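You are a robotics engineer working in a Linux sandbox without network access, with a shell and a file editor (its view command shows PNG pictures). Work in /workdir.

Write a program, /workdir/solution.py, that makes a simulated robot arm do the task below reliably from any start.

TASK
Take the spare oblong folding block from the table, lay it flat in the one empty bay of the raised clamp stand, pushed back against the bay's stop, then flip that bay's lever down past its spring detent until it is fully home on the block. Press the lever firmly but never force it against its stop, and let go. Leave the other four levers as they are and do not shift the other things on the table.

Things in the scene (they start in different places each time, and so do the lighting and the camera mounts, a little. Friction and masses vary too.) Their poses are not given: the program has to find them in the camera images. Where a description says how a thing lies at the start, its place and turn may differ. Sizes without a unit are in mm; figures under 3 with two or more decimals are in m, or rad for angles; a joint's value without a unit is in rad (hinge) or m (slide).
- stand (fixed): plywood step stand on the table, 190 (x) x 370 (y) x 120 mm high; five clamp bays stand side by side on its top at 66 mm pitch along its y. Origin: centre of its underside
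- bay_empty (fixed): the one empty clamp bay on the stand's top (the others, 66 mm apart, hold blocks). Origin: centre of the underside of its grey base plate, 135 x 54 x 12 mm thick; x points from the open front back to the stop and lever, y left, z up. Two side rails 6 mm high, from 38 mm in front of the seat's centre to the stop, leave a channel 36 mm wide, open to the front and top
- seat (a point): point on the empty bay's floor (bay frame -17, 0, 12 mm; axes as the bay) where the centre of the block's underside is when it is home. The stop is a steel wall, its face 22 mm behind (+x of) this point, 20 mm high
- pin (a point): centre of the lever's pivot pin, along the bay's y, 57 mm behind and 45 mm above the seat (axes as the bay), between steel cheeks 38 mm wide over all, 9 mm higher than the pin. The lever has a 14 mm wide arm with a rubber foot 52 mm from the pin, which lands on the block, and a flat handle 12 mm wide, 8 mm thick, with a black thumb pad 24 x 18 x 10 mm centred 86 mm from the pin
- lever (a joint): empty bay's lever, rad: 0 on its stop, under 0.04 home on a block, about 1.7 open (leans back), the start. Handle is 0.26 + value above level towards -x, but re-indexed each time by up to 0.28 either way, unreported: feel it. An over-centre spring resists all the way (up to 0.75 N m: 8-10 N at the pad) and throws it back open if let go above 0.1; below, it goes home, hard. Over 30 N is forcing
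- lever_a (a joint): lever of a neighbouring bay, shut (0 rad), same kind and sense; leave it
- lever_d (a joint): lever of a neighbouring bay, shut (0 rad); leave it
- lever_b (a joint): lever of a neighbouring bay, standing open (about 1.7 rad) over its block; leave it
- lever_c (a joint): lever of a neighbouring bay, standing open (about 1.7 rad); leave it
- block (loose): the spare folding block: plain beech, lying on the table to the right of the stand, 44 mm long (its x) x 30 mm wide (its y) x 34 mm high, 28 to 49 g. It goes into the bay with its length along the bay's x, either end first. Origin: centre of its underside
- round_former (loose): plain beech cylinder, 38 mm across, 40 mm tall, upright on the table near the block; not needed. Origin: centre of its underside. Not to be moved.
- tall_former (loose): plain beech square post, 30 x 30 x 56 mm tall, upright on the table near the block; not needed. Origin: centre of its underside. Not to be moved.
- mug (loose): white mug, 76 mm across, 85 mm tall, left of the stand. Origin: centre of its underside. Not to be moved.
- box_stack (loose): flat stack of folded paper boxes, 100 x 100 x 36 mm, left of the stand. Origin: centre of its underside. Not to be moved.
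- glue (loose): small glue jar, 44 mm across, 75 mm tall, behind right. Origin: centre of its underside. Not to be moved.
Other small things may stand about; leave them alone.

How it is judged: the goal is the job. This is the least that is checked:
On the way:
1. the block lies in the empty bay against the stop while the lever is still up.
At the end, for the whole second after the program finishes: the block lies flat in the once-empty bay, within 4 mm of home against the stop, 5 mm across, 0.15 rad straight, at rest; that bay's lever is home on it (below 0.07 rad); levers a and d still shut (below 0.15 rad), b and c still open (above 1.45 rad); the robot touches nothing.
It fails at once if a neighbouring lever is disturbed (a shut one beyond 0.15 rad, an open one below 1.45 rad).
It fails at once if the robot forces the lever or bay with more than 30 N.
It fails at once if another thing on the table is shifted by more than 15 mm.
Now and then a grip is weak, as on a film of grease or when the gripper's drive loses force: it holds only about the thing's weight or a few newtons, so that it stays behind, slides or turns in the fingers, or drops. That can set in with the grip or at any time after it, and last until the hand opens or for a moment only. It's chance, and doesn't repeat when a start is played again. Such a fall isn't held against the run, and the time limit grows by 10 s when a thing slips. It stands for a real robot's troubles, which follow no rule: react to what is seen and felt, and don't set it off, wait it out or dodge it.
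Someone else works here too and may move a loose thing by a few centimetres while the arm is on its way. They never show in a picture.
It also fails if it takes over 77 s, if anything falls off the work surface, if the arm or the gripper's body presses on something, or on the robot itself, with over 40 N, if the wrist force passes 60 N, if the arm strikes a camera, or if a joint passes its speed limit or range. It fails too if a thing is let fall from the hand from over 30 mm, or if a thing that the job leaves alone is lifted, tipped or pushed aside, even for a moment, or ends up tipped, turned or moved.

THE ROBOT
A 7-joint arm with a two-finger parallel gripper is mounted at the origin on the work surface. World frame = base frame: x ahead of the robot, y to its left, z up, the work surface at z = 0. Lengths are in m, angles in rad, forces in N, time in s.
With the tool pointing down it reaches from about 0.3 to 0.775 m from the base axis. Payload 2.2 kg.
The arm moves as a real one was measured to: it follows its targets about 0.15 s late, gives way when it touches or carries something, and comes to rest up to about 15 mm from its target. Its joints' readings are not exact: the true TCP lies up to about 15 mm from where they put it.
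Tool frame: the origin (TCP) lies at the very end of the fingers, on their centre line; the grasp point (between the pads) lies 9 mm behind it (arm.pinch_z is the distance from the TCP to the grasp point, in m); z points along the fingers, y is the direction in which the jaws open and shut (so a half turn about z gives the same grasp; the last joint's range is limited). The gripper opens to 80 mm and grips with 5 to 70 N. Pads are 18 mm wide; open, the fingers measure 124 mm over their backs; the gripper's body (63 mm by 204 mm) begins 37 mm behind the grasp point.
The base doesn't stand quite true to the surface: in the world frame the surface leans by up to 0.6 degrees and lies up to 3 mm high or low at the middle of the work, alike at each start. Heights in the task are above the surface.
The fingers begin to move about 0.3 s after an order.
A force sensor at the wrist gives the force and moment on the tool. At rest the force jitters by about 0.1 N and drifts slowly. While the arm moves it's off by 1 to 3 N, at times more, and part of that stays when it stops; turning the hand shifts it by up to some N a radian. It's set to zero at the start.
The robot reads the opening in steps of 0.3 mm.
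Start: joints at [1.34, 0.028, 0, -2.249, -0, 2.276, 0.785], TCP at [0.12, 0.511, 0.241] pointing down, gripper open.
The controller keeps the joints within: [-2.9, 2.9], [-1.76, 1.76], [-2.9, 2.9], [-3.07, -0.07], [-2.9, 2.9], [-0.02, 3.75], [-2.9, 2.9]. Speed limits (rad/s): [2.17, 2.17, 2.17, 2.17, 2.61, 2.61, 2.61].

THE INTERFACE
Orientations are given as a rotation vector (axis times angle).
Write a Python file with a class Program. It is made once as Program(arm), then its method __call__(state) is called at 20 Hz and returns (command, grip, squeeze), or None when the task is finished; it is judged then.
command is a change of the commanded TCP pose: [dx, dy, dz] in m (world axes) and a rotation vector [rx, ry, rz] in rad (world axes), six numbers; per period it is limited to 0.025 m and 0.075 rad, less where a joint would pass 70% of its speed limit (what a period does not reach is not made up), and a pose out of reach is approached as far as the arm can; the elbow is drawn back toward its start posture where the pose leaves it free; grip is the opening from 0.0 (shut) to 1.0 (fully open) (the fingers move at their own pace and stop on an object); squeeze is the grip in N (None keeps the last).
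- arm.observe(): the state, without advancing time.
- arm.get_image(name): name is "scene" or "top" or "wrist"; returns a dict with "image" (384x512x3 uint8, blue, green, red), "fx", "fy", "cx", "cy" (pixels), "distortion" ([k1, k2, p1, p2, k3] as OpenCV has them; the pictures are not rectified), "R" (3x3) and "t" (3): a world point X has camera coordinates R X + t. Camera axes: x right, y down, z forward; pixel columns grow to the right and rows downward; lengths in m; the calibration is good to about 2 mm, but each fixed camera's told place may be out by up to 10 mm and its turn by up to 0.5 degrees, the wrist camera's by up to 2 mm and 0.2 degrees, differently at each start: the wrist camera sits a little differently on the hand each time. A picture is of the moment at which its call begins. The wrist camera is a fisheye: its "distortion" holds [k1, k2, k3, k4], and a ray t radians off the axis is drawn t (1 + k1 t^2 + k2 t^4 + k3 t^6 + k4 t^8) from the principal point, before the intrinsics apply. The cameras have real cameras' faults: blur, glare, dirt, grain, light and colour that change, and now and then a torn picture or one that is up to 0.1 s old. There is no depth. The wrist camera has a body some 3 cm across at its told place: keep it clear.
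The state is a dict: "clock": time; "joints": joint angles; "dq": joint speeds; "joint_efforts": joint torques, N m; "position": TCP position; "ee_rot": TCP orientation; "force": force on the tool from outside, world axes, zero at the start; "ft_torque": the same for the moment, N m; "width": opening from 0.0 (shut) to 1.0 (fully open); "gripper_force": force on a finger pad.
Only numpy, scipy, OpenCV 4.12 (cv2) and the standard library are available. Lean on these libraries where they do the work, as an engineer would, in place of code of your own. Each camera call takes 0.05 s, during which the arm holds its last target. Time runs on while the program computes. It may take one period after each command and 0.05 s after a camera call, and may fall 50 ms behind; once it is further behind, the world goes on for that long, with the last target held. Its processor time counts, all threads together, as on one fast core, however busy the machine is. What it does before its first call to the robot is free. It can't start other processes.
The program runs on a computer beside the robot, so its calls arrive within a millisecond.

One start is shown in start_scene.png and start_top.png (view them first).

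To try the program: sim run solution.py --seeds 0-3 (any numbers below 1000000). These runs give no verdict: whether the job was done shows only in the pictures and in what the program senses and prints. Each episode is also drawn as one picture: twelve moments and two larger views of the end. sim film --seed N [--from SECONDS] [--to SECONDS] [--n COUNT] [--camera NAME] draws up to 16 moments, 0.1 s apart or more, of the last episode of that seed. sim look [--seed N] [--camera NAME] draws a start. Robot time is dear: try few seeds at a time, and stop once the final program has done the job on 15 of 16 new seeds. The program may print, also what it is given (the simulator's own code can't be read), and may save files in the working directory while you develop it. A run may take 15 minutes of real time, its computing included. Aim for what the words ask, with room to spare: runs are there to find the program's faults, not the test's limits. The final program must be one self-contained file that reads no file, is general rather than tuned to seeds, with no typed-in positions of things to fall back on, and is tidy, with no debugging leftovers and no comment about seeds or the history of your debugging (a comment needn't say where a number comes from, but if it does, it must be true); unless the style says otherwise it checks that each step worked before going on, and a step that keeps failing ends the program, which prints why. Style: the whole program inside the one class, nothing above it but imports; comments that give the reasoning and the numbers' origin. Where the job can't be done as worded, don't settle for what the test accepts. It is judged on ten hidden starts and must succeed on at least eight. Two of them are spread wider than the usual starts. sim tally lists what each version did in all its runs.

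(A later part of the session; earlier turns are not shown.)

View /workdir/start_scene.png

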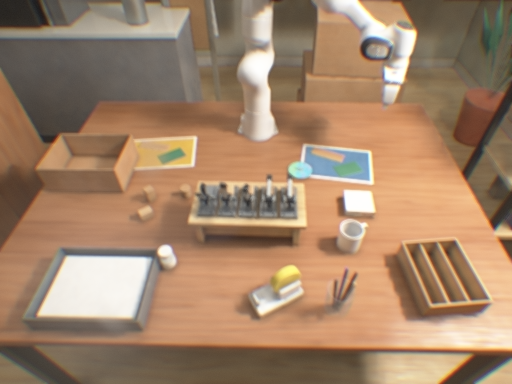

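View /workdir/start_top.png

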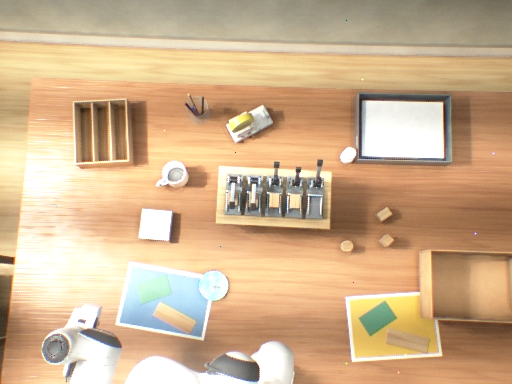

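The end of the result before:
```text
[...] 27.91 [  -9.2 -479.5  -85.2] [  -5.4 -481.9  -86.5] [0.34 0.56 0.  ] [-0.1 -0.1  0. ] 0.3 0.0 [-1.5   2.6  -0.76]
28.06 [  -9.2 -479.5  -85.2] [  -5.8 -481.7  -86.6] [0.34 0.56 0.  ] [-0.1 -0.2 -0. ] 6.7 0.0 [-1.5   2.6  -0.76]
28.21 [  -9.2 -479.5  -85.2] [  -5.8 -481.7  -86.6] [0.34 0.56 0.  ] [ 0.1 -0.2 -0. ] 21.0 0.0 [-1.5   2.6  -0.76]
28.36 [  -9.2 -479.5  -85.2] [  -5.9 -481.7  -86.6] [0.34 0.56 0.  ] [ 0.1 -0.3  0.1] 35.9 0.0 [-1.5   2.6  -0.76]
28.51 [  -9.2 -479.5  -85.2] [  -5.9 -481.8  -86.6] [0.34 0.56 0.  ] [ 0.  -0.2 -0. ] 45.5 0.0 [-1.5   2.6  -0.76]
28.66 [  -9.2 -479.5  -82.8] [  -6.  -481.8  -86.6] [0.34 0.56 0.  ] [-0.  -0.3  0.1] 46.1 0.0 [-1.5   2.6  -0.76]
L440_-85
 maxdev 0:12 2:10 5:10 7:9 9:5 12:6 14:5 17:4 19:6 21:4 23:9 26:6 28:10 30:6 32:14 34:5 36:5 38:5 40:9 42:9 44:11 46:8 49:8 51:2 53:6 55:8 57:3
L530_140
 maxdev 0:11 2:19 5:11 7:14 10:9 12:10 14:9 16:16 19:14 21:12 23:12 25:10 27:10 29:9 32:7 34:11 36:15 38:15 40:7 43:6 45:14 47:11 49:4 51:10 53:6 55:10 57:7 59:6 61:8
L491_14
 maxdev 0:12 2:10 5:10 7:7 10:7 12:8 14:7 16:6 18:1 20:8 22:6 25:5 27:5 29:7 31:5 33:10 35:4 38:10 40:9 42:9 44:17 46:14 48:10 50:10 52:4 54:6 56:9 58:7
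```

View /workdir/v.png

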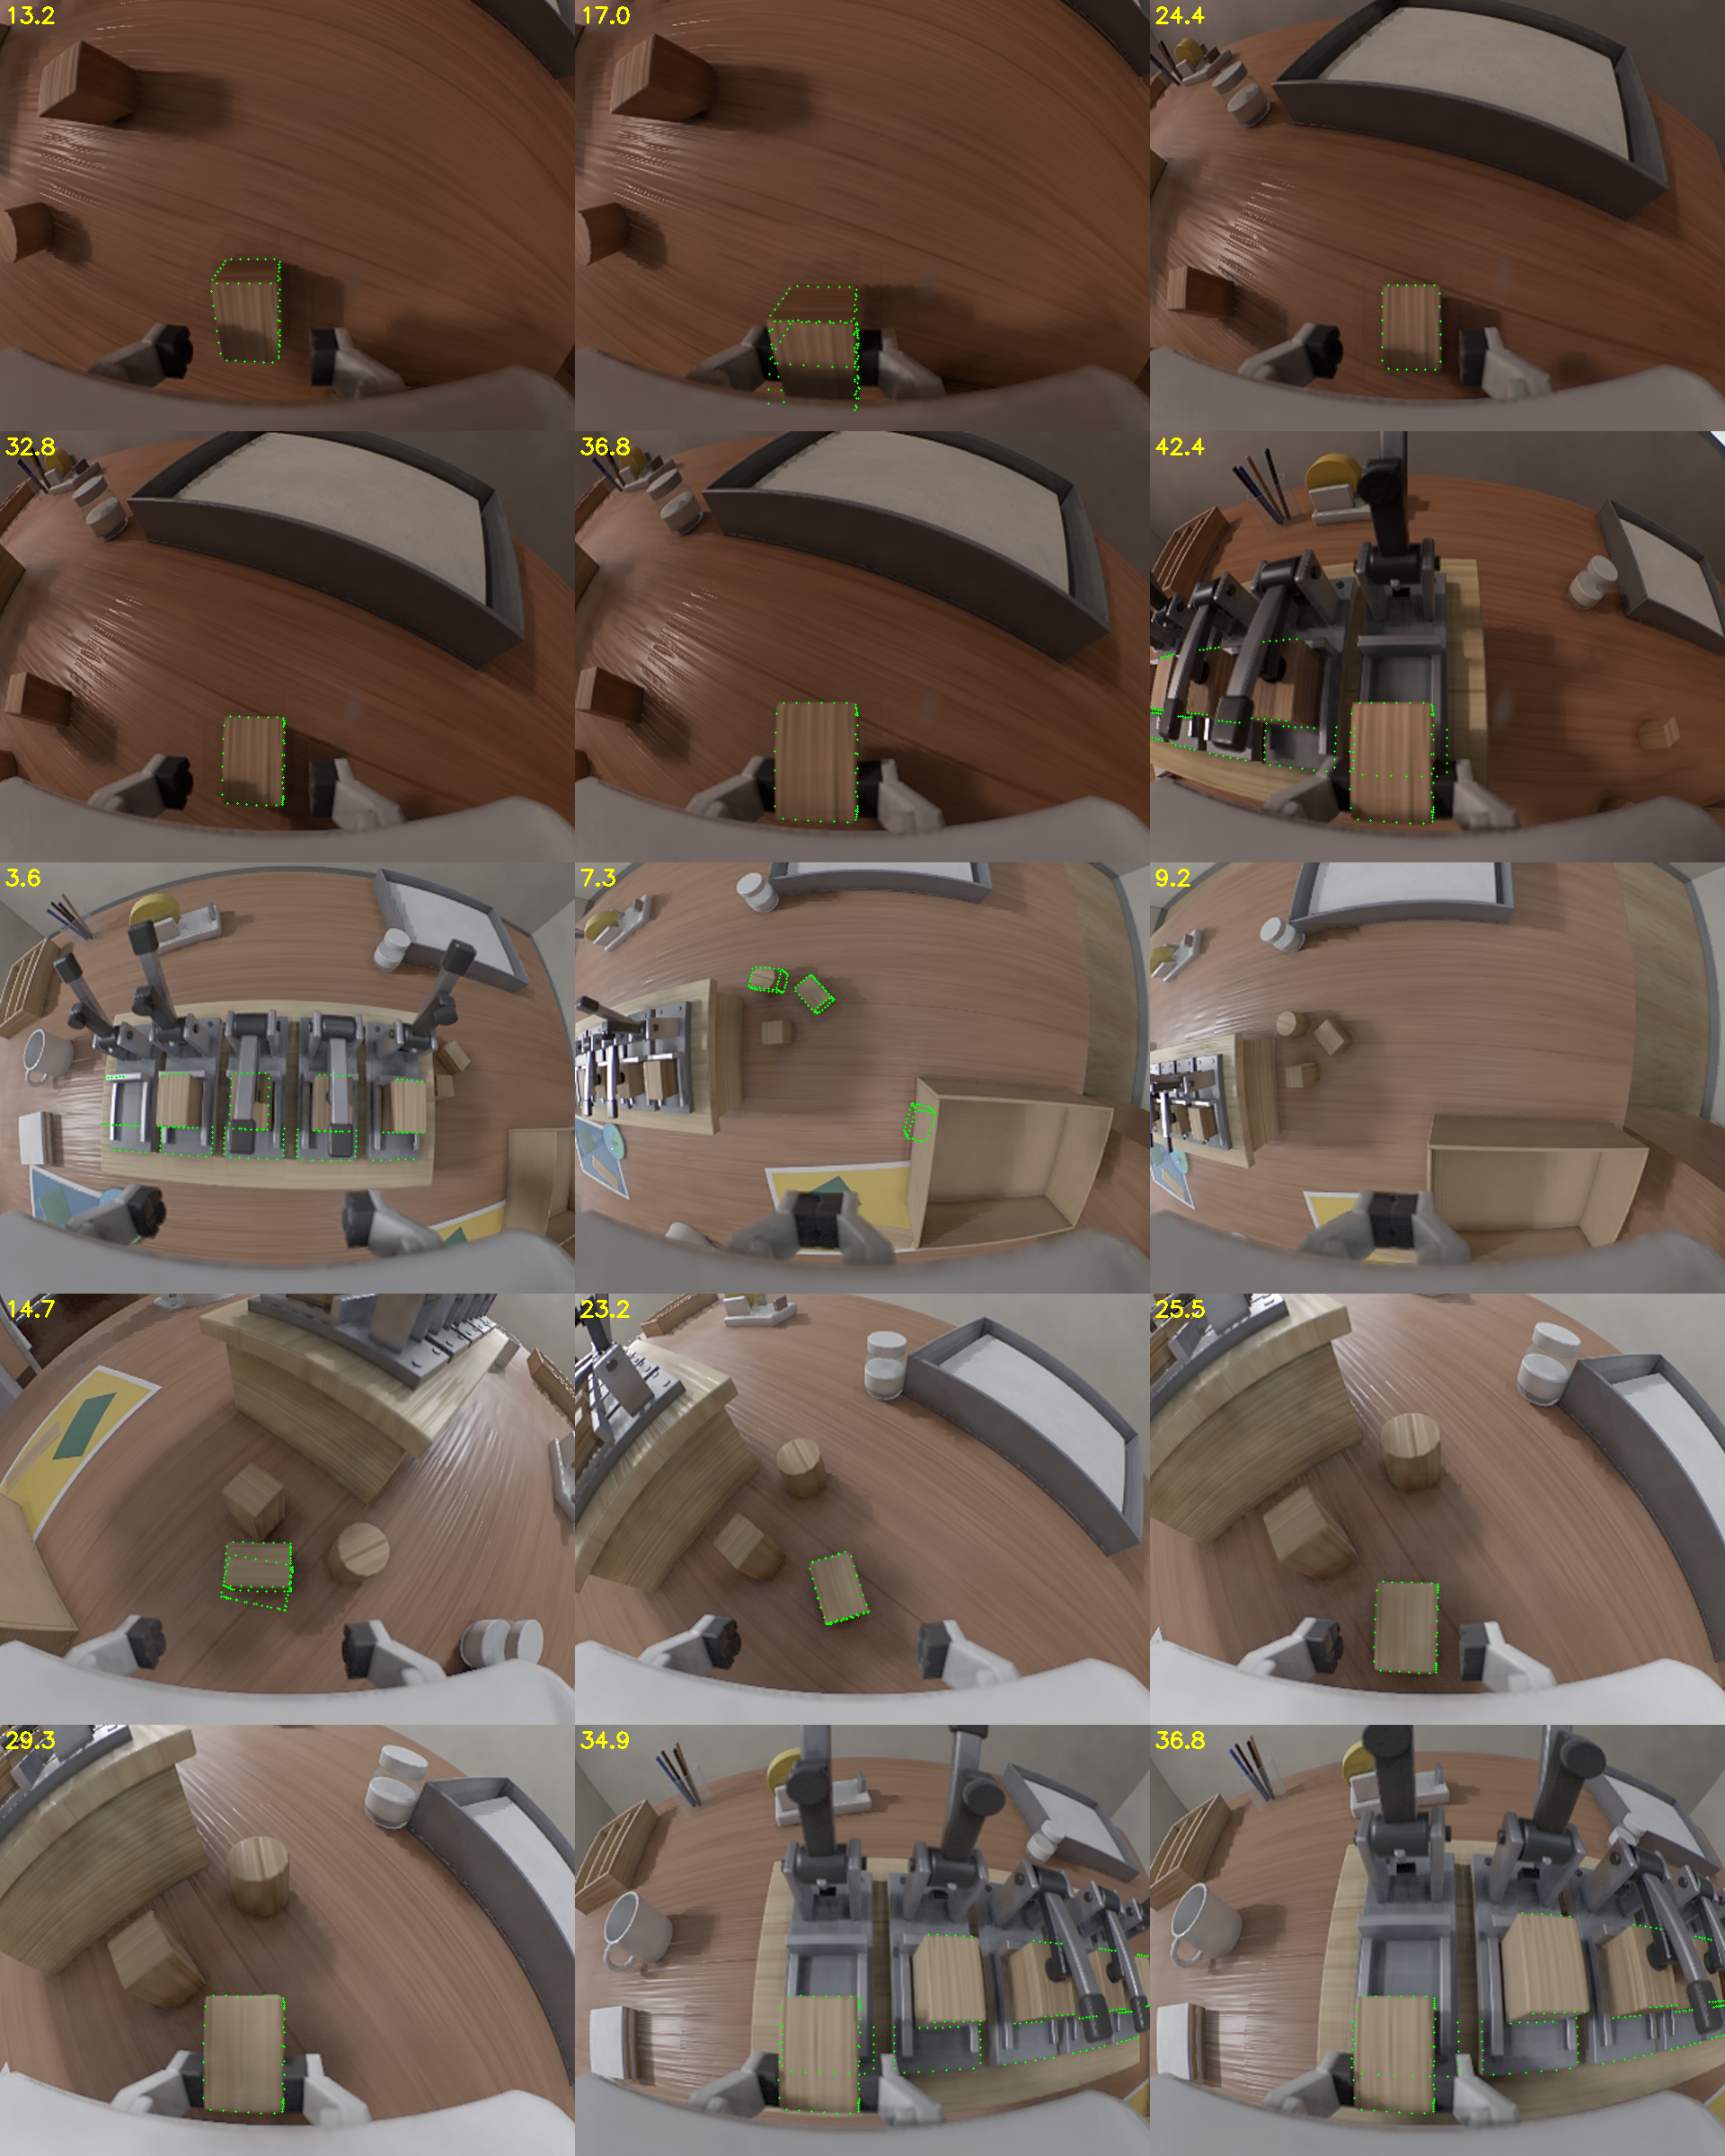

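```bash
cd /workdir && awk 'length>120{print FNR": "length}' solution.py; sed -n 1,420p solution.py
```

```bash
cd /workdir && sed -n 420,880p solution.py
```

```text
683: 122
864: 121
from collections import deque, namedtuple
from itertools import product

import cv2
import numpy as np
from scipy import ndimage
from scipy.interpolate import PchipInterpolator
from scipy.optimize import differential_evolution, least_squares
from scipy.spatial import cKDTree
from scipy.spatial.distance import cdist
from scipy.spatial.transform import Rotation


class Program:
    """Lay the spare block in the empty clamp bay, push it home and shut the lever on it.

    The top camera only says roughly where the stand is. All else is measured with the wrist
    camera from close by, so that the error of the joint readings drops out.

    Shut levers of the next bays overhang the seat, just where the 204 mm wide body of the hand
    would be. So the block is held with the hand leaning back, set down in the mouth of the
    channel, and pushed home with the hand turned edgewise, which fits between the levers.

    A hand pose is (x, y, z, yaw, tilt, spin): the fingers point `tilt` away from straight down
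    towards the heading `yaw`, and the hand is turned by `spin` about them. Frames are 4x4
    matrices. The bay's frame has its origin at the seat. Steps are generators of commands.
    """

    class Setback(Exception):
        """A step did not work."""

    Fit = namedtuple("Fit", "frame score")
    Piece = namedtuple("Piece", "frame size")

    # Sizes from the task. A size is (length, width, height) of a thing as it lies.
    FLAT, ON_SIDE, ON_END = (0.044, 0.030, 0.034), (0.044, 0.034, 0.030), (0.034, 0.030, 0.044)
    POST, ROUND = (0.030, 0.030, 0.056), (0.038, 0.038, 0.040)
    PITCH = 0.066
    PLATE, PLATE_X = (0.135, 0.054, 0.012), 0.017
    PLATE_FRONT = -0.048   # the front edge as it shows in wrist pictures, measured from blocks that are home
    SEAT_HEIGHT = 0.120 + 0.012
    PIN = np.array([0.057, 0.045])
    PAD_RADIUS = 0.086
    FULL_OPENING = 0.080
    # The joint limits are those of a Franka arm, and its links (a, d, quarter turns of twist) match the readings.
    LINKS = [(0, 0.333, 0), (0, 0, -1), (0, 0.316, 1), (0.0825, 0, 1), (-0.0825, 0.384, -1), (0, 0, 1), (0.088, 0, 1)]

    # A shut handle reaches to 41 mm in front of the seat. With the block set down 38 mm short of
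    # home (its centre still 10 mm inside the plate's edge), held 9 mm in front of its centre and
    # the hand leaning by 32 degrees, the hand's body stays in front of that.
    MOUTH_X, GRASP_OFFSET, LEAN = -0.038, 0.009, 0.56
    GRASP_DEPTH = 0.010    # grasp point below the block's top: the 18 mm pads just lie on it
    SQUEEZE = 35.0
    CLEARANCE = 0.010      # least planned gap to other things; slow moves stray by some 5 mm
    CELL = 0.005           # of the table's height map
    BUMP = 12.0            # N; well above the sensor's error in motion, well below any limit

    def __init__(self, arm):
        self.shapes = {s: self.prism(s) for s in (self.FLAT, self.ON_SIDE, self.ON_END, self.POST)}
        self.shapes[self.ROUND] = self.prism(self.ROUND, sides=12)
        self.arm = arm
        self.grip, self.squeeze = 1.0, self.SQUEEZE
        self.sway = np.zeros(2)       # of the hand from its pose, for the wrist's sake
        self.rising = False           # whether the hand is on its way up from the bay
        self.stand = None             # frame of the middle bay
        self.slot = None              # the empty bay, in pitches to the left of the middle one
        self.table_z = 0.0
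        self.whereabouts = "table"    # of the block: "table", "hand" or "bay"
        self.lies = [self.FLAT]       # the ways in which the block may be lying
        self.known = None             # the block on the table, and whether its place is known closely
        self.taken = None             # the block as it lay when it was last picked up
        self.held = None              # its frame in the tool's frame
        self.held_size = None
        self.block_x = None           # its place along the bay
        self.block_yaw = None         # its turn in the bay
        self.wood_from = None         # the redness that tells wood from steel in this light
        self.clutter = None           # points that the hand must keep clear of
        self.bare = None              # cells where the table was seen to be bare
        self.search_at = None         # where to look for the block
        self.search_steps = deque([(0.0, 0.0), (0.1, -0.08), (-0.2, 0.0), (0.1, 0.08)])
        self.recent = deque(maxlen=3)
        self.steps = self.run()

    def __call__(self, state):
        self.state = state
        self.recent.append(self.tool())
        command = next(self.steps, None)
        return None if command is None else (command, self.grip, self.squeeze)

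    # ------------------------------------------------------------------ the job

    def run(self):
        x_axis = self.tool()[:3, 0]
        self.pose = np.r_[self.state["position"], np.arctan2(x_axis[1], x_axis[0]), 0.0, 0.0]
        self.trail = deque([self.pose] * 6, maxlen=6)
        self.hand_in_camera = np.linalg.inv(self.camera(self.arm.get_image("wrist"))) @ self.tool()
        try:
            yield from self.persist(self.find_bay, 3)
            # The block lies to the right of the stand: look at the middle of the arm's reach there.
            self.search_at = np.array([0.51, self.stand[1, 3] - 0.40])
            yield from self.persist(self.load_block, 6)
            yield from self.persist(self.shut_lever, 3)
            self.say("done: the block is home and the lever is shut on it")
        except self.Setback as why:
            self.say(f"giving up: {why}")

    def persist(self, step, tries):
        for left in reversed(range(tries)):
            try:
                return (yield from step())
            except self.Setback as why:
                if not left:
                    raise
                self.say(f"{why}; trying again")
                self.rising = False

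    def say(self, text):
        print(f"[{self.state['clock']:5.1f} s] {text}")

    def find_bay(self):
        self.stand = self.stand_from_above(self.shoot("top"))
        yield from self.move(self.at(self.stand, -0.055, 0, 0.13, tilt=0.35), tolerance=0.015)
        shot = self.shoot()
        self.measure_stand(shot, reach=0.03)
        # The empty bay shows its steel floor. In the others, wood hides some of that, even under a shut lever.
        x, y = np.meshgrid(np.linspace(-0.02, 0.012, 9), np.linspace(-0.016, 0.016, 17))
        floor = np.c_[x.ravel(), y.ravel(), np.zeros(x.size)]
        wood = np.array([np.percentile(self.woodiness(shot, self.stand, floor + [0, k * self.PITCH, 0]), 85)
                         for k in range(-2, 3)])
        least, second = np.sort(wood)[:2]
        if second - least < 0.2:
            raise self.Setback("cannot tell which bay is empty")
        self.slot = int(np.argmin(wood)) - 2
        self.wood_from = (least + np.median(wood)) / 2
        self.say(f"the empty bay is number {3 - self.slot} from the left")

    def load_block(self):
        """Carry on from wherever the block is until it lies against the stop."""
        if self.whereabouts == "bay":
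            yield from self.check_bay()
        if self.whereabouts == "hand" and not self.hold_will_do():
            yield from self.take_back()
        if self.whereabouts == "table":
            yield from self.fetch()
        if self.whereabouts == "hand":
            yield from self.lay_in_bay()
        yield from self.push_home()

    # ------------------------------------------------------------------ picking the block up

    def fetch(self):
        """Pick the block up ready for the bay, first putting it where and how it can be if need be."""
        for _ in range(4):
            # What is known of the block serves once; after a setback it is searched for afresh.
            block, seen_close = self.known or ((yield from self.survey()), False)
            self.known = None
            block = yield from self.approach(block, seen_close)
            yield from self.pick(block)
            if self.whereabouts == "hand":
                if self.hold_is_good():
                    return
                yield from self.put_on_table()
        raise self.Setback("cannot get a usable hold on the block")

    def survey(self):
        """Map the table around `search_at` by stereo; return the block, and keep the rest as clutter."""
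        if self.pose[2] < 0.2:
            yield from self.move(self.raised(self.pose, 0.26), settle=False)
        self.grip = 0.0    # shut, the fingers hide least of the picture
        # The camera sits 67 mm ahead of the fingers. The 100 mm baseline runs aslant, so that
        # edges and grain along either axis of the table give a disparity.
        shots = []
        for side in (-1, 1):
            x, y = self.search_at + [-0.09 + 0.025 * side, -0.043 * side]
            yield from self.move([max(x, 0.3), y, 0.30, 0, 0, 0], tolerance=0.015)
            shots.append(self.shoot())
        cells = self.height_map(*shots)
        blobs, blocks = self.blobs(cells), []
        for blob in blobs:
            top = np.percentile(cells[blob, 2], 75) - self.table_z
            centre = self.frame([*np.median(cells[blob, :2], axis=0), self.table_z])
            # Stereo heights were measured to be between 4 mm too low and 7 mm too high.
            sizes = [size for size in (*self.lies, self.POST, self.ROUND)
                     if -0.008 < top - size[2] < (0.003 if size == self.ON_SIDE else 0.011)]
            if (set(sizes) & set(self.lies) and np.linalg.norm(centre[:2, 3] - self.search_at) < 0.33
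                    and np.median(self.woodiness(shots[0], np.eye(4), cells[blob])) > self.wood_from):
                reach = max(0.012, np.ptp(cells[blob, :2], axis=0).max() / 2 - 0.022)
                piece, score = self.identify(shots, centre, reach, sizes)
                if piece is not None:
                    blocks.append((score, piece, blob))
        if not blocks:
            # Next time, look a little further round.
            self.search_at = self.search_at + self.search_steps[0]
            self.search_steps.rotate(-1)
            raise self.Setback("cannot find the block")
        _, block, blob = max(blocks, key=lambda b: b[0])
        # Stereo fattens things, by a skirt that is no higher than they are.
        beyond = np.max(np.abs(self.local(block.frame, cells)[:, :2]) - np.array(block.size[:2]) / 2, axis=1)
        skirt = (cells[:, 2] - self.table_z < block.size[2] + 0.002) & (blob | ~np.any(blobs, axis=0))
        own = beyond < np.where(skirt, 0.028, 0.014)
        self.clutter = self.columns(np.vstack([cells[~own], self.stand_outline()]))
        return block

    def approach(self, block, seen_close):
        """Bring the open hand over the block, measuring it anew on the way in case it was moved."""
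        for _ in range(5):
            grasp, width = self.plan_grasp(block)
            route = []
            if not seen_close or abs(grasp[3] - self.pose[3]) > 0.3:
                hover = grasp + [-0.02 * np.cos(grasp[3]), -0.02 * np.sin(grasp[3]), 0.08, 0, 0, 0]
                route = self.way_over(hover, max(hover[2], min(self.pose[2], 0.2)))
            if not seen_close:
                self.grip = 1.0
                yield from self.move(*route, tolerance=0.012)
                # A wide search alone can settle on a neighbour, so the old place is tried as well.
                shot, sizes = self.shoot(), [block.size, self.POST, self.ROUND]
                seen, _ = max((self.identify([shot], block.frame, reach, sizes) for reach in (0.012, 0.05)),
                              key=lambda found: found[1])
                if seen is None:
                    raise self.Setback("the block is not where it was")
                # A small shift is the joint readings' error, and holds for the things round about too.
                shift = seen.frame[:2, 3] - block.frame[:2, 3]
                if np.linalg.norm(shift) < 0.013:
                    self.clutter[:, :2] += shift
                block, seen_close = seen, True
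                continue
            if not width:
                self.grip = 0.0
                yield from self.move(*route, grasp + [0, 0, 0.025, 0, 0, 0], last=0.12, tolerance=0.006)
                return block
            self.grip = (width + 0.022) / self.FULL_OPENING
            yield from self.move(*route, grasp + [0, 0, 0.035, 0, 0, 0], last=0.12, tolerance=0.006)
            start = self.frame([*block.frame[:2, 3], self.table_z], [0, 0, self.heading(block.frame)])
            fit = self.fit([self.shoot()], self.shapes[block.size], start, [0.008, 0.008, 0.003, 0, 0, 0.15])
            seen_close = fit.score > 0.5
            if seen_close:
                block = self.Piece(fit.frame, block.size)
                grasp, width = self.plan_grasp(block)
                if width and np.abs(grasp[3:] - self.pose[3:]).max() < 0.2:
                    return block
        raise self.Setback("the block does not stay in view")

    def pick(self, block):
        """Grasp the block under the hand and lift it a little, or else draw it to where it can be grasped."""
        grasp, width = self.plan_grasp(block)
        self.search_at, self.taken = block.frame[:2, 3], block
        if not width:
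            return (yield from self.draw_clear(block, grasp))
        yield from self.move(grasp, speed=0.07, tolerance=0.004, bump=6.0)
        yield from self.set_jaws(0.0)
        # The jaws centre and square the block, and its axes are now named after the hand's heading.
        size = block.size if width == block.size[1] else (block.size[1], block.size[0], block.size[2])
        found = self.opening()
        if abs(found - width) > 0.002:
            # If it has toppled, the jaws tell the 30 mm side from the 34 mm one better than a picture does.
            swap = {self.FLAT[1]: self.FLAT[2], self.FLAT[2]: self.FLAT[1]}
            size = tuple(swap.get(side, side) for side in size)
        if abs(found - size[1]) > 0.002:
            yield from self.set_jaws(width + 0.022)
            raise self.Setback(f"the jaws closed to {found * 1e3:.0f} mm, not {width * 1e3:.0f} mm")
        self.take_hold(size, block.frame[:3, 3])
        yield from self.move(grasp + [0, 0, 0.025, 0, 0, 0], speed=0.06, tolerance=0.012)
        yield from self.measure_hold()

    def draw_clear(self, block, press):
        """Draw a hemmed-in block into the open with the shut fingertips pressed on its top."""
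        press, shift = self.plan_draw(block, press)
        self.say("drawing the block into the open")
        rest = self.state["force"][2]
        if not (yield from self.feel(press + [0, 0, 0.01, 0, 0, 0], press - [0, 0, 0.01, 0, 0, 0], force=3.0)):
            raise self.Setback("the fingers do not meet the block's top")
        # Press with 6 N, which is clear of the sensor's error, and draw at 40 mm/s.
        periods, top = int(np.linalg.norm(shift) / 0.002), self.pose[2]
        for period in range(-4, periods + 5):
            if self.state["position"][2] < top - 0.008:
                self.lies = [self.FLAT, self.ON_SIDE, self.ON_END]
                raise self.Setback("the fingers have slid off the block")
            rise = np.clip(0.00008 * (self.state["force"][2] - rest - 6.0), -0.0003, 0.001)
            yield from self.step(self.pose + (0 <= period < periods) * shift / periods + [0, 0, rise, 0, 0, 0])
        yield from self.move(self.pose + [0, 0, 0.03, 0, 0, 0], settle=False, bump=np.inf)
        self.known = self.Piece(self.frame(shift[:3]) @ block.frame, block.size), False

    def plan_draw(self, block, press):
        """Return the hand's first pose and its travel."""
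        base, yaw = block.frame[:3, 3], self.heading(block.frame)
        near = self.clutter[np.linalg.norm(self.clutter - base, axis=1) < 0.2]
        near = self.local(block.frame, near[near[:, 2] < base[2] + 0.045])[:, :2]
        options = []
        for angle, far in product(np.arange(16) * np.pi / 8, (0.04, 0.07, 0.10, 0.13)):
            way = np.array([np.cos(angle), np.sin(angle), 0, 0, 0, 0])
            goal = base + far * way[:3]
            hand = min(self.gap(press + far * way * part, 0.0) for part in (0.3, 0.6, 1.0))
            if hand < 0.003 or not self.reachable(press + far * way) or not self.seen_free(goal):
                continue
            # The block must move away from its neighbours at once, and keep away from them.
            along = np.array([np.cos(angle - yaw), np.sin(angle - yaw)])
            track = np.arange(0.01, far + 0.001, 0.01)[:, None, None] * along
            passing = (np.abs(near - track) - np.array(block.size[:2]) / 2).max(axis=2).min(initial=0.02)
            # It is less apt to tip if it goes lengthwise and is pressed behind its centre.
            behind = max((b for b in (0.003, 0.006) if self.gap(press - b * way, 0.0) > 0.002), default=0.0)
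            steady = behind - 0.01 * abs(along[1])
            # Best is a place where the hand can lean as the bay needs it.
            leaning = [self.grasp_pose(goal, block.size[2], yaw + turn, self.LEAN, self.GRASP_OFFSET)
                       for turn in (0, np.pi)]
            room = max((self.gap(pose, 0.052) for pose in leaning if self.reachable(pose)), default=0.0)
            merit = 2 * passing + steady + min(hand, 0.015) + min(room, 0.025) - 0.05 * far
            options.append((merit, press - behind * way, far * way))
        if not options:
            raise self.Setback("no free way to draw the block out")
        return max(options, key=lambda o: o[0])[1:]

    def take_hold(self, size, base):
        self.held = np.linalg.inv(self.tool()) @ self.frame(base, [0, 0, self.pose[3]])
        self.held_size, self.whereabouts = size, "hand"

    def plan_grasp(self, block):
        """Return a hand pose and the width it grips: one that suits the bay if there is room for it.

        Where there is room for no grasp, the width is zero and the fingertips stand on the block.
        """
        base, yaw = block.frame[:3, 3], self.heading(block.frame)
        lengthwise, crosswise = (0, np.pi), (np.pi / 2, -np.pi / 2)
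        # Each way: headings, tilts, grasp offset, least gap. A toppled block is taken with the hand
        # laid well over, to be turned by a quarter about the jaws' axis when it is put down.
        if block.size == self.FLAT:
            best = (lengthwise, [self.LEAN], self.GRASP_OFFSET, self.CLEARANCE)
        else:
            best = (crosswise if block.size == self.ON_SIDE else lengthwise, [0.95], 0, self.CLEARANCE)
        any_way = np.arange(16) * np.pi / 8
        ways = [best, (lengthwise + crosswise, [0, 0.3], 0, 0.006), (lengthwise + crosswise, [0.55, 0.8], 0, 0.006),
                (any_way, [0], 0, 0.003), (any_way, [-0.3, 0.3, 0.6], 0, 0.003)]
        for headings, tilts, offset, least in ways:
            options = []
            for heading, tilt in product(headings, tilts):
                pose = self.grasp_pose(base, block.size[2], yaw + heading, tilt, offset)
                width = block.size[1] if heading in lengthwise else block.size[0]
                # Room counts up to 20 mm; beyond that, take the least turning, now and for the next grasp.
                turning = np.abs(pose[3:] - self.pose[3:]).sum()
                # A way that the hand has already turned to is not given up for a hair's breadth.
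                needed = least * (0.7 if turning < 0.2 else 1)
                if headings is any_way:
                    # Tilted fingertips touch with their edge, 9 mm from the TCP.
                    ahead = 0.009 * np.sign(tilt)
                    pose[:3], width = base + [ahead * np.cos(pose[3]), ahead * np.sin(pose[3]), block.size[2]], 0.0
                elif heading not in best[0]:
                    turning += 2.5
                gap = self.gap(pose, width and width + 0.022)
                if gap > needed and self.reachable(pose):
                    options.append((min(gap, 0.02) - 0.003 * turning, pose, width))
            if options:
                return max(options, key=lambda o: o[0])[1:]
        raise self.Setback("no room for the hand around the block")

    def grasp_pose(self, base, height, yaw, tilt, offset):
        # Of the equal headings, take the one in the middle of the last joint's range.
        middle = np.arctan2(base[1], base[0]) + np.pi / 4
        yaw = middle + (yaw - middle + np.pi) % (2 * np.pi) - np.pi
        ahead = self.arm.pinch_z * np.sin(tilt) - offset
        up = height - self.GRASP_DEPTH - self.arm.pinch_z * np.cos(tilt)
        return np.r_[base + [ahead * np.cos(yaw), ahead * np.sin(yaw), up], yaw, tilt, 0.0]

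    def measure_hold(self, shot=None):
        """Measure how the block sits in the jaws; it can only slide between the pads and turn about their axis."""
        shot = shot or self.shoot()
        shape = self.prism(self.held_size)
        pivot = np.linalg.inv(self.held) @ [0, 0, -self.arm.pinch_z, 1]
        start = shot["tool"] @ self.held
        fit = self.fit([shot], shape, start, [0.004, 0.003, 0.004, 0, 0.05, 0], pivot=pivot[:3], search=False)
        # From above, a small turn is hard to tell from a slide: believe in one only if it fits clearly better.
        if fit.score < 0.7:
            for turn in (0.3, 1.3):
                slipped = self.fit([shot], shape, start, [0.012, 0.003, 0.012, 0, turn, 0], pivot=pivot[:3])
                if slipped.score > fit.score + 0.05:
                    fit = slipped
        if self.dropped() or fit.score < 0.4:
            yield from self.let_go_lost()
        self.held = np.linalg.inv(shot["tool"]) @ fit.frame

    def dropped(self):
        return self.whereabouts == "hand" and self.opening() < self.held_size[1] - 0.004

    def let_go_lost(self):
        """The block is no longer properly in the jaws: note where to look for it."""
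        where = self.local(self.bay(), self.state["position"])
        self.whereabouts = "bay" if where[0] > -0.08 and abs(where[1]) < 0.03 else "table"
        self.search_at = self.state["position"][:2].copy()
        if np.linalg.norm(self.state["position"] - self.taken.frame[:3, 3]) < 0.06:
            self.known = self.taken, False    # it has stayed behind
        else:
            self.lies = [self.FLAT, self.ON_SIDE, self.ON_END]
        yield from self.set_jaws(self.held_size[1] + 0.016)
        raise self.Setback("the block has slipped from the jaws")

    def level_tilt(self):
        """The tilt of the hand at which the held block lies as it did when it was picked up."""
        return np.arctan2(self.held[0, 2], -self.held[2, 2])

    def carrying_pose(self, base, yaw, held):
        """The hand pose that puts a block held as `held` level, with its underside's centre at `base`."""
        pose = np.r_[0.0, 0.0, 0.0, yaw, np.arctan2(held[0, 2], -held[2, 2]), 0.0]
        pose[:3] = base - self.turn(pose).apply(held[:3, 3])
        return pose

    def put_on_table(self):
        """Put the block down in the open, on whichever face is best, turned for a good next grasp."""
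        length, width, height = self.held_size
        faces = []
        for quarters in (0, -1, 1):
            size = (height, width, length) if quarters else self.held_size
            held = (self.held @ self.frame([0, 0, height / 2], [0, quarters * np.pi / 2, 0])
                    @ self.frame([0, 0, -size[2] / 2]))
            tilt = np.arctan2(held[0, 2], -held[2, 2])
            # Further over than this, the camera or the hand's body would come down to the table.
            if -0.75 < tilt < 1.05:
                faces.append((size[2] != self.FLAT[2], abs(tilt), size, held))
        _, _, size, held = min(faces, key=lambda f: f[:2])
        lying = (max(size[:2]), min(size[:2]), size[2])
        quarter = 0.0 if size[0] > size[1] else np.pi / 2
        next_tilt = self.LEAN if lying == self.FLAT else 0.95
        next_turn = quarter + (np.pi / 2 if lying == self.ON_SIDE else 0.0)
```

```text
        next_turn = quarter + (np.pi / 2 if lying == self.ON_SIDE else 0.0)
        below = np.r_[(self.tool() @ self.held)[:2, 3], self.table_z]
        places = below + np.random.default_rng(0).uniform(-0.15, 0.15, (60, 3)) * [1, 1, 0]
        places = [place for place in places if self.seen_free(place)]
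        if np.linalg.norm(below - self.taken.frame[:3, 3]) < 0.02:
            places.append(below)
        options = []
        for base in places:
            # What the survey did not see may hold something that the hand's body would meet.
            unseen = max(0.0, 0.85 - self.bare_share(base, 0.13))
            for yaw in self.pose[3] + np.arange(0, 2 * np.pi, np.pi / 4):
                again = self.grasp_pose(base, size[2], yaw + next_turn, next_tilt, self.GRASP_OFFSET)
                put = self.carrying_pose(base, self.grasp_pose(base, 0, yaw, 0, 0)[3], held)
                if self.reachable(put) and self.reachable(again):
                    # Room counts up to 30 mm, as the block may end up 10 mm from its place; each
                    # radian turned or 0.1 m travelled costs 2 mm of it.
                    gap = min(self.gap(put, width + 0.022), self.gap(again, 0.066), 0.03)
                    effort = abs(put[3] - self.pose[3]) + abs(again[3] - put[3]) + 10 * np.linalg.norm(base - below)
                    # The arm tracks best away from the ends of its reach.
                    effort += 20 * max(0.0, abs(self.stretch(again) - 0.48) - 0.14)
                    options.append((gap - 0.002 * effort - 0.025 * unseen, gap, put, base))
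        _, gap, put, base = max(options, key=lambda o: o[0], default=(0, 0, None, None))
        if gap < self.CLEARANCE:
            raise self.Setback("no free place to put the block down")
        self.say("putting the block down to take a better hold")
        if not np.allclose(base, below) or abs(put[3] - self.pose[3]) > 0.1:
            # 0.11 m up, the block passes over the glue jar.
            route = self.way_over(self.raised(put, put[2] + 0.016), max(self.pose[2], self.table_z + 0.11))
            yield from self.move(*route, last=0.15, tolerance=0.012)
        # The sensor's own error can pass for a touch, so one that comes too high is felt for again.
        for _ in range(3):
            yield from self.feel(self.raised(put, min(self.pose[2], put[2] + 0.012)), self.raised(put, put[2] - 0.012),
                                 force=2.0)
            lies_at = (self.tool() @ held)[:3, 3]
            if lies_at[2] < self.table_z + 0.008:
                break
        yield from self.set_jaws(width + 0.022)
        self.whereabouts, self.search_at = "table", base[:2]
        self.known = self.Piece(self.frame(lies_at, [0, 0, put[3] + quarter]), lying), True

    # ------------------------------------------------------------------ into the bay

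    def lay_in_bay(self):
        route = []
        if np.linalg.norm(self.local(self.bay(), self.pose[:3])) > 0.1:
            corner, front = self.along_front()
            route = [*self.way_over(corner, 0.15), front]
        yield from self.move(*route, self.over_mouth(0.024), last=0.15, tolerance=0.009)
        yield from self.sight_bay()
        if not self.hold_will_do():
            raise self.Setback("the block has turned in the jaws")
        for _ in range(3):
            yield from self.feel(self.over_mouth(0.013), self.over_mouth(-0.010), force=2.0, aim=self.off_channel)
            # The rails are 6 mm high and 3 mm to either side: on one, the block is out by both.
            place = yield from self.sight_bay()
            if place[2] + abs(place[1]) < 0.0055:
                break
            self.say("the block has met a rail")
            yield from self.move(self.over_mouth(0.016), speed=0.05, tolerance=0.006)
        else:
            raise self.Setback("the block does not go down between the rails")
        sagging = abs(self.level_tilt() - self.pose[4]) > 0.1
        yield from self.set_jaws(self.FLAT[1] + 0.016)
        self.whereabouts, self.block_x, self.block_yaw = "bay", place[0], 0.0
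        if sagging:
            yield from self.check_bay()

    def sight_bay(self):
        """Measure the bay and the held block in one picture; return the block's place in the bay."""
        shot = self.shoot()
        self.measure_stand(shot, reach=0.015)
        yield from self.measure_hold(shot)
        return self.held_place(shot["tool"])

    def hold_is_good(self):
        firm = self.state["gripper_force"] > self.SQUEEZE / 2
        return firm and self.held_size == self.FLAT and abs(self.level_tilt() - self.LEAN) < 0.12

    def hold_will_do(self):
        # A block that has sagged nose down in a weak grip still settles flat from its back edge.
        return self.held_size == self.FLAT and -0.15 < self.level_tilt() - self.LEAN < 0.6

    def held_place(self, tool):
        """The held block's place in the bay: the centre of its underside, but the height of its lowest edge."""
        block = np.linalg.inv(self.bay()) @ tool @ self.held
        return block[:3, 3] - [0, 0, abs(block[2, 0]) * self.FLAT[0] / 2]

    def off_channel(self):
        """Whether the block is about to reach the rails' height without being lined up."""
        place = self.held_place(self.tool())
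        return 0.008 < place[2] < 0.016 and abs(place[1]) > 0.0013

    def over_mouth(self, height):
        """The hand pose that has the held block's lowest edge at `height` over the mouth of the channel."""
        bay = self.bay()
        tilt = np.clip(self.level_tilt(), self.LEAN - 0.05, self.LEAN + 0.15)
        pose = self.at(bay, self.MOUTH_X, 0, 0.02, tilt=tilt)
        pose[:3] += bay[:3, :3] @ ([self.MOUTH_X, 0, height] - self.held_place(self.frame_of(pose)))
        return pose

    def take_back(self):
        """Return a badly held block to the table."""
        if np.linalg.norm(self.local(self.bay(), self.pose[:3])) < 0.1:
            yield from self.move(self.raised(self.pose, self.bay()[2, 3] + 0.055), *self.along_front()[::-1],
                                 [*self.taken.frame[:2, 3], 0.15, 0, 0.3, 0], tolerance=0.015)
        yield from self.measure_hold()
        yield from self.put_on_table()

    def along_front(self):
        """The way to the bay. It runs in front of the stand, so that a dropped block misses the levers.

        The hand hangs straight here: leaning, it would draw the upper arm through the vertical.
        """
        return [self.at(self.stand, -0.125, -0.25, 0.085), self.at(self.bay(), -0.125, 0, 0.075, tilt=0.1)]

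    def block_in_bay(self, x, reach):
        """Look for the block in the bay near `x`; return how it lies, and its place and turn in the bay."""
        shot = self.shoot()
        self.measure_stand(shot, reach=0.015)
        fits = {size: self.fit([shot], self.shapes[size], self.bay() @ self.frame([x, 0, 0]),
                               [reach, 0.010, 0, 0, 0, 0.35]) for size in self.lies}
        # The drop into the bay is short, so the block counts as toppled only if that fits clearly better.
        size = max(fits, key=lambda s: fits[s].score + (0.05 if s == self.FLAT else 0))
        if fits[size].score < 0.5:
            self.whereabouts, self.search_at = "table", self.world(self.bay(), [-0.13, 0, 0])[:2]
            raise self.Setback("the block is not in the bay")
        there = np.linalg.inv(self.bay()) @ fits[size].frame
        return size, there[:3, 3], self.heading(there)

    def check_bay(self):
        """See where the block has come to lie; take hold again if it is not flat between the rails."""
        bay = self.bay()
        yield from self.move(self.raised(self.pose, max(self.pose[2], bay[2, 3] + 0.045)),
                             self.at(bay, -0.065, 0, 0.07, tilt=self.LEAN), speed=0.15, tolerance=0.012)
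        size, place, yaw = self.block_in_bay(-0.025, 0.03)
        self.block_x, self.block_yaw = place[0], yaw
        if size == self.FLAT and abs(place[1]) < 0.005 and abs(yaw) < 0.25:
            return
        base = self.world(self.bay(), place)
        grasp = self.grasp_pose(base, size[2], self.heading(bay) + yaw, self.LEAN,
                                np.clip(place[0] - self.MOUTH_X + self.GRASP_OFFSET, 0, 0.016))
        yield from self.set_jaws(size[1] + 0.02)
        yield from self.move(grasp + [0, 0, 0.03, 0, 0, 0], grasp, speed=0.06, bump=6.0)
        yield from self.set_jaws(0.0)
        self.take_hold(size, base)
        raise self.Setback("the block lay askew in the bay")

    def push_home(self):
        """Push the block to the stop with the shut fingertips, the hand edgewise between the levers."""
        bay = self.bay()
        # The hand turns whichever way the last joint has more room.
        spin = np.copysign(np.pi / 2, self.state["joints"][6])

        def behind(x, z):
            # The fingertips were seen to meet the block about 10 mm ahead of the TCP.
            return self.at(bay, x - self.FLAT[0] / 2 - 0.010, 0, z, tilt=self.LEAN, spin=spin)

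        if self.pose[2] < bay[2, 3] + 0.055:
            yield from self.move(self.raised(self.pose, bay[2, 3] + 0.06), speed=0.12, settle=False)
        self.grip, self.squeeze = 0.0, 15.0
        start = self.block_x - 0.010
        yield from self.move(behind(start, 0.065), behind(start, 0.014), last=0.08, tolerance=0.007)
        stopped = yield from self.feel(behind(0.012, 0.014), force=5.0)
        if stopped and abs(self.block_yaw) > 0.05:
            # Friction can lock a skewed block against the stop: drag its near end into line.
            shift = bay[:3, :3] @ [0.001, self.FLAT[0] * self.block_yaw, 0]
            yield from self.move(self.pose + np.r_[shift, 0, 0, 0], speed=0.01, tolerance=0.004)
        self.rising = True
        yield from self.move(behind(-0.02, 0.02), behind(-0.03, 0.075),
                             self.at(bay, -0.04, 0, 0.13, tilt=0.35), speed=0.12, tolerance=0.015)
        self.rising = False
        size, place, yaw = self.block_in_bay(-0.005, 0.012)
        if not stopped or size != self.FLAT or place[0] < -0.003 or abs(place[1]) > 0.005 or abs(yaw) > 0.1:
            raise self.Setback("the block is not home against the stop")
        self.say(f"the block is home ({place[0] * 1e3:+.1f} mm along, {place[1] * 1e3:+.1f} mm across, {yaw:+.2f} rad)")

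    # ------------------------------------------------------------------ the lever

    def shut_lever(self):
        """Sweep the fingertips round the pin on the thumb pad's circle until the lever stops them."""
        bay = self.bay()
        self.grip, self.squeeze = 0.0, 15.0

        def on_arc(angle):
            # The handle leans back to at most 1.7 + 0.26 + 0.28 rad, so the sweep starts further
            # back than that, and runs level at first to stay within the handle's height.
            x, z = self.PIN + self.PAD_RADIUS * np.array([-np.cos(min(angle, 2.37)), np.sin(min(angle, 2.37))])
            x += self.PAD_RADIUS * max(0.0, angle - 2.37)
            # The hand leans as the handle comes down, which keeps its body above the next levers.
            tilt = np.interp(angle, [0.6, 1.4], [self.LEAN, 0.0])
            tilt = self.at(bay, x + 0.009, 0, z, tilt=tilt)[4]
            # It is the fingertips' front edge, 9 mm from the TCP, that follows the circle.
            return self.at(bay, x + 0.009 * np.cos(tilt), 0, z + 0.009 * np.sin(tilt), tilt=tilt)

        angle = 2.6
        start = on_arc(angle)
        over = self.local(bay, start[:3])[0]
        yield from self.move(self.at(bay, 0.0, 0, 0.175, tilt=0.25), self.at(bay, over, 0, 0.165), start,
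                             last=0.1, tolerance=0.005)
        rest, lightest = self.state["force"].copy(), np.inf
        while True:
            force = np.linalg.norm(self.state["force"] - rest)
            # The lever can be home only below 0.26 + 0.28 rad, plus the pad's thickness. The
            # spring's force dies away as the detent nears, so a new rise of 10 N is the lever
            # bearing on the block. With the arm's lag the press ends at about half of the 30 N
            # that would be forcing.
            if angle < 0.9:
                lightest = min(lightest, force)
            home = angle < 0.8 and force > min(lightest + 10.0, 17.0)
            if home or force > 20.0 or angle < -0.3:
                break
            speed = np.interp(angle, [0.65, 1.0], [0.028, 0.06])
            if angle < 0.8 and force > lightest + 3.0:
                speed = 0.012
            angle -= speed * 0.05 / self.PAD_RADIUS
            yield from self.step(on_arc(angle))
        yield from self.halt()
        if not home:
            yield from self.move(self.pose + [0, 0, 0.07, 0, 0, 0], settle=False, bump=np.inf)
            raise self.Setback("the lever did not come home under the fingers")
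        where = self.local(bay, self.pose[:3])
        yield from self.move(self.at(bay, where[0] - 0.004, 0, where[2] + 0.015, tilt=self.LEAN),
                             self.at(bay, -0.045, 0, 0.14, tilt=0.4), tolerance=0.015, bump=np.inf)
        # A lever that is not past its detent has flown open by now and bared the block's top.
        arm = np.c_[np.linspace(0.0, 0.015, 8), np.zeros(8), np.full(8, self.PIN[1] + 0.005)]
        shot = self.shoot()
        if np.median(self.woodiness(shot, bay, arm)) > self.wood_from:
            raise self.Setback("the lever has sprung open again")

    # ------------------------------------------------------------------ moving

    def step(self, pose):
        """One period towards `pose`. An integral term takes out what friction and load leave over."""
        if self.dropped():
            yield from self.let_go_lost()
        before = self.frame_of(self.pose)
        self.sway = self.unwind(self.difference(pose, before))
        command = self.difference(pose, before)
        self.pose = np.array(pose, float)
        self.trail.append(self.pose)
        # The arm was seen to run about 0.2 s behind, so it is compared with the poses of then.
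        # Its joints lag unequally, and adding that up at speed would only cause overshoot.
        late = np.mean(list(self.trail)[:3], axis=0)
        pace = np.linalg.norm(np.ptp(self.trail, axis=0) * [1, 1, 1, 0.15, 0.15, 0.05]) / 0.25
        yield command + 0.17 / (1 + (pace / 0.04) ** 2) * self.difference(late, self.tool())

    def unwind(self, command):
        """Return the sway (sideways, tilt) that keeps the wrist from turning over during `command`.

        A leaning hand can be nearly in line with the forearm. If it leaves that line on the wrong
        side, the fifth joint ends up half a turn round with the sixth bent backwards. So wherever
        the hand is rising into free space, it sways as brings both joints back.
        """
        change, room = -0.2 * self.sway, 0.0
        if self.rising:
            # Between the levers there is room for very little; 0.1 m above the seat, for plenty.
            room = np.interp(self.state["position"][2] - self.stand[2, 3], [0.02, 0.10], [0.08, 0.5])
            fifth, sixth = self.joints_ahead()[4:6]
            excess = np.array([fifth - np.clip(fifth, -0.8, 0.8), max(0.0, sixth - 2.95)])
            if excess.any():
                c, s = np.cos(self.pose[3]), np.sin(self.pose[3])
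                steps = self.joint_steps(np.c_[command, [0, 0, 0, c, s, 0], [0, 0, 0, s, -c, 0]])[4:6]
                wanted = -np.clip(0.15 * excess, -0.04, 0.04) - steps[:, 0]
                change = np.linalg.lstsq(np.r_[steps[:, 1:], 0.5 * np.eye(2)], np.r_[wanted, 0.1 * change], rcond=None)[0]
        return self.sway + np.clip(np.clip(self.sway + change, -room, room) - self.sway, -0.025, 0.025)

    def move(self, *route, speed=0.35, last=None, tolerance=0.003, settle=True, bump=BUMP):
        """Go smoothly through the poses, the final leg at speed `last`; back off if the hand meets something."""
        poses = np.vstack([self.pose, *route])
        legs = np.diff(poses, axis=0)
        # Tilting the hand swings the wrist, and so counts as travel.
        far = np.linalg.norm(legs[:, :3], axis=1) + 0.12 * np.abs(legs[:, 4])
        turn = np.hypot(np.abs(legs[:, 3]) + np.abs(legs[:, 5]), legs[:, 4])
        # Short legs are given extra time, because the arm overshoots when it accelerates hard.
        # The faster it goes the further it strays, so it also goes slowly among the things on the table.
        speeds = np.where(np.minimum(poses[:-1, 2], poses[1:, 2]) < 0.07, min(speed, 0.2), speed)
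        speeds[-1] = last or speeds[-1]
        times = np.cumsum(np.r_[0, np.max([far / speeds, turn / 1.1, 1.5 * np.sqrt(far)], axis=0) + 0.01])
        path = PchipInterpolator(times, poses)
        # Speed up and slow down over `ramp` seconds.
        ramp = np.clip(times[-1], 0.1, 0.5)
        clock = np.arange(0.025, times[-1] + ramp, 0.05)
        pace = np.cumsum(np.minimum(1, np.minimum(clock, times[-1] + ramp - clock) / ramp))
        rest = self.state["force"].copy()
        marks = np.r_[0, pace / pace[-1] * times[-1]]
        period = 0.0
        while period < len(pace) + (36 if settle else 0):
            period += self.headway(path(np.interp(period + 1, range(len(marks)), marks)))
            t = np.interp(period, range(len(marks)), marks)
            force = self.state["force"]
            if np.linalg.norm(force - rest) > bump and np.linalg.norm(force) > np.linalg.norm(rest):
                yield from self.halt()
                yield from self.move(self.pose + [0, 0, 0.03, 0, 0, 0], settle=False, bump=np.inf)
                raise self.Setback("the hand has met something")
            if t == times[-1] and self.settled(tolerance):
                return
            yield from self.step(path(t))
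        error = self.difference(self.pose, self.tool())
        if settle and (np.linalg.norm(error[:3]) > tolerance + 0.008 or np.linalg.norm(error[3:]) > 0.1):
            yield from self.halt()
            raise self.Setback("the arm does not reach its pose")

    def headway(self, pose):
        """The share of the step to `pose` that the arm can follow in one period.

        A leaning hand can be nearly in line with the forearm, where some joints have to whirl.
        Rushed there, the controller cuts the step short and may turn the wrist upside down.
        """
        joints = self.joint_steps(self.difference(pose, self.frame_of(self.pose)))
        allowed = 0.45 * 2.17 * 0.05    # the controller cuts in at 70% of the joints' 2.17 rad/s
        stray = np.linalg.norm(np.array(self.trail)[:, :3] - self.state["position"], axis=1).min()
        return min(allowed / max(np.abs(joints).max(), allowed), np.interp(stray, [0.012, 0.022], [1, 0.2]))

    def settled(self, tolerance):
        error = self.difference(self.pose, self.tool())
        # Still enough that a picture which is 0.1 s old is out by less than a millimetre.
        drift = np.linalg.inv(self.recent[0]) @ self.recent[-1]
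        still = np.linalg.norm(drift[:3, 3]) < 0.0008 and Rotation.from_matrix(drift[:3, :3]).magnitude() < 0.004
        near = np.linalg.norm(error[:3]) < tolerance and np.linalg.norm(error[3:]) < 0.02 + 3 * tolerance
        return np.allclose(self.trail[0], self.pose) and still and near

    def feel(self, *route, force, aim=None):
        """Advance along the poses, creeping over the last 20 mm; return whether `force` opposed the motion.

        While `aim` says that the arm is off its line, the target waits, for up to 1.5 s in all.
        """
        poses, rest = np.vstack([self.pose, *route]), self.state["force"].copy()
        marks = np.cumsum(np.r_[0, np.linalg.norm(np.diff(poses[:, :3], axis=0), axis=1) + 1e-6])
        way = (poses[-1, :3] - poses[-2, :3]) / (marks[-1] - marks[-2])
        gone, patience = 0.0, 30
        # Counting on past the end gives the arm time to catch up.
        while gone < marks[-1] + 0.004:
            if (rest - self.state["force"]) @ way > force:
                yield from self.halt()
                return True
            if aim and patience and aim():
                patience -= 1
            else:
                gone += 0.05 * np.interp(marks[-1] - gone, [0.02, 0.035], [0.015, 0.04])
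            yield from self.step([np.interp(gone, marks, column) for column in poses.T])
        return False

    def halt(self):
        """Take back the lead that the target has over the arm."""
        pose = np.r_[self.state["position"], self.trail[1][3:]]
        self.trail.extend([pose] * 6)
        yield from self.step(pose)

    def set_jaws(self, opening):
        """Order the jaws to `opening` and wait until they have stopped."""
        self.grip, self.squeeze = min(1.0, opening / self.FULL_OPENING), self.SQUEEZE
        openings = []
        # They start 0.3 s after the order.
        while len(openings) < 10 or (np.ptp(openings[-3:]) > 0.0004 and len(openings) < 40):
            yield np.zeros(6)
            openings.append(self.opening())

    def opening(self):
        return self.state["width"] * self.FULL_OPENING

    # ------------------------------------------------------------------ geometry

    @staticmethod
    def frame(origin, angles=(0, 0, 0)):
        frame = np.eye(4)
        frame[:3, :3], frame[:3, 3] = Rotation.from_rotvec(angles).as_matrix(), origin
        return frame

    @staticmethod
    def world(frame, points):
        return np.asarray(points) @ frame[:3, :3].T + frame[:3, 3]

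    @staticmethod
    def local(frame, points):
        return (np.asarray(points) - frame[:3, 3]) @ frame[:3, :3]

    @staticmethod
    def heading(frame):
        return np.arctan2(frame[1, 0], frame[0, 0])

    def turn(self, pose):
        return (Rotation.from_euler("ZXY", [pose[3], self.sway[0], -pose[4] - self.sway[1]])
                * Rotation.from_euler("ZX", [pose[5], np.pi]))

    @staticmethod
    def raised(pose, z):
        return np.r_[pose[:2], z, pose[3:]]

    def frame_of(self, pose):
        return self.frame(pose[:3], self.turn(pose).as_rotvec())

    def tool(self):
        return self.frame(self.state["position"], self.state["ee_rot"])

    def bay(self):
        return self.stand @ self.frame([0, self.slot * self.PITCH, 0])

    def difference(self, pose, frame):
        """The command that leads from `frame` to `pose`."""
        turn = self.turn(pose) * Rotation.from_matrix(frame[:3, :3]).inv()
        return np.r_[pose[:3] - frame[:3, 3], turn.as_rotvec()]

    def at(self, frame, x, y, z, tilt=0.0, spin=0.0):
        """A hand pose in a bay's frame, with the nearest tilt that the arm can reach there."""
        point = self.world(frame, [x, y, z])
        point[:2] *= max(1.0, 0.32 / np.hypot(*point[:2]))
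        tilts = sorted(np.arange(-40, 41) * 0.01 + tilt, key=lambda t: abs(t - tilt))
        poses = [np.r_[point, self.heading(frame), t, spin] for t in tilts]
        return next((pose for pose in poses if 0.22 < self.stretch(pose) < 0.69), poses[0])

    @staticmethod
    def stretch(pose):
        """Distance from shoulder to wrist, which the elbow allows to be between 0.20 and 0.72 m.

        The shoulder is 0.333 m up; the wrist is 0.22 m behind the TCP and 0.088 m off the tool's axis.
        """
        fingers = np.array([np.sin(pose[4]) * np.cos(pose[3]), np.sin(pose[4]) * np.sin(pose[3]), -np.cos(pose[4])])
        axis_point = pose[:3] - 0.22 * fingers
        outward = np.r_[axis_point[:2], 0.0]
        outward -= fingers * (outward @ fingers)
        return np.linalg.norm(axis_point - 0.088 * outward / np.linalg.norm(outward) - [0, 0, 0.333])

    def joints_ahead(self):
        """About where the joints' targets are, which run 0.2 s ahead of the arm."""
        return self.state["joints"] + 0.2 * self.state["dq"]

    def joint_steps(self, command):
        """The least joint motion that carries out a command."""
        frame, axes, origins = np.eye(4), [], []
        for (a, d, twist), angle in zip(self.LINKS, self.joints_ahead()):
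            frame = frame @ self.frame([a, 0, 0], [twist * np.pi / 2, 0, 0]) @ self.frame([0, 0, d], [0, 0, angle])
            axes.append(frame[:3, 2])
            origins.append(frame[:3, 3])
        jacobian = np.c_[np.cross(axes, self.world(frame, [0, 0, 0.22]) - origins), axes].T
        return jacobian.T @ np.linalg.solve(jacobian @ jacobian.T + 0.02 ** 2 * np.eye(6), command)

    def reachable(self, pose):
        # The last joint is in the middle of its range with the hand's heading 45 degrees left of
        # the arm's. The sixth runs out when a hand near the base is laid far over outwards.
        swing = pose[3] - np.arctan2(pose[1], pose[0])
        near = 0.24 + 0.35 * max(0.0, pose[4] * np.cos(swing) - self.LEAN)
        return abs(swing - np.pi / 4) < 2.5 and near < self.stretch(pose) < 0.69

    def way_over(self, goal, least):
        """A route to `goal` that travels and turns at the least height, from `least` up, where nothing is in the way."""
        for height in np.arange(least, 0.34, 0.03):
            start, end = (self.raised(pose, max(pose[2], height)) for pose in (self.pose, goal))
            gaps = [self.gap(pose, self.opening()) for pose in np.linspace(start, end, 12)]
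            # Fast moves stray by up to 20 mm, but the hand starts and ends where it has to.
            if min(gaps) >= min(0.025, gaps[0], gaps[-1]) - 0.002 and min(gaps) > self.CLEARANCE:
                break
        return [start] * int(self.pose[2] < height) + [end] * int(goal[2] < height) + [goal]

    def gap(self, pose, opening):
        """Least distance from the hand and the wrist to the clutter."""
        jaw = opening / 2
        # Boxes in the tool frame (centre, half size): fingertips, finger roots, the body's narrow
        # lower part, the body, the camera and the last link.
        boxes = np.array([[0, 0, -0.010, 0.010, jaw + 0.014, 0.010], [0, 0, -0.033, 0.011, jaw + 0.024, 0.013],
                          [0, 0, -0.056, 0.025, 0.102, 0.010], [0, 0, -0.100, 0.032, 0.102, 0.035],
                          [0.067, 0.017, -0.093, 0.017, 0.017, 0.017], [0, 0, -0.215, 0.055, 0.055, 0.085]])
```

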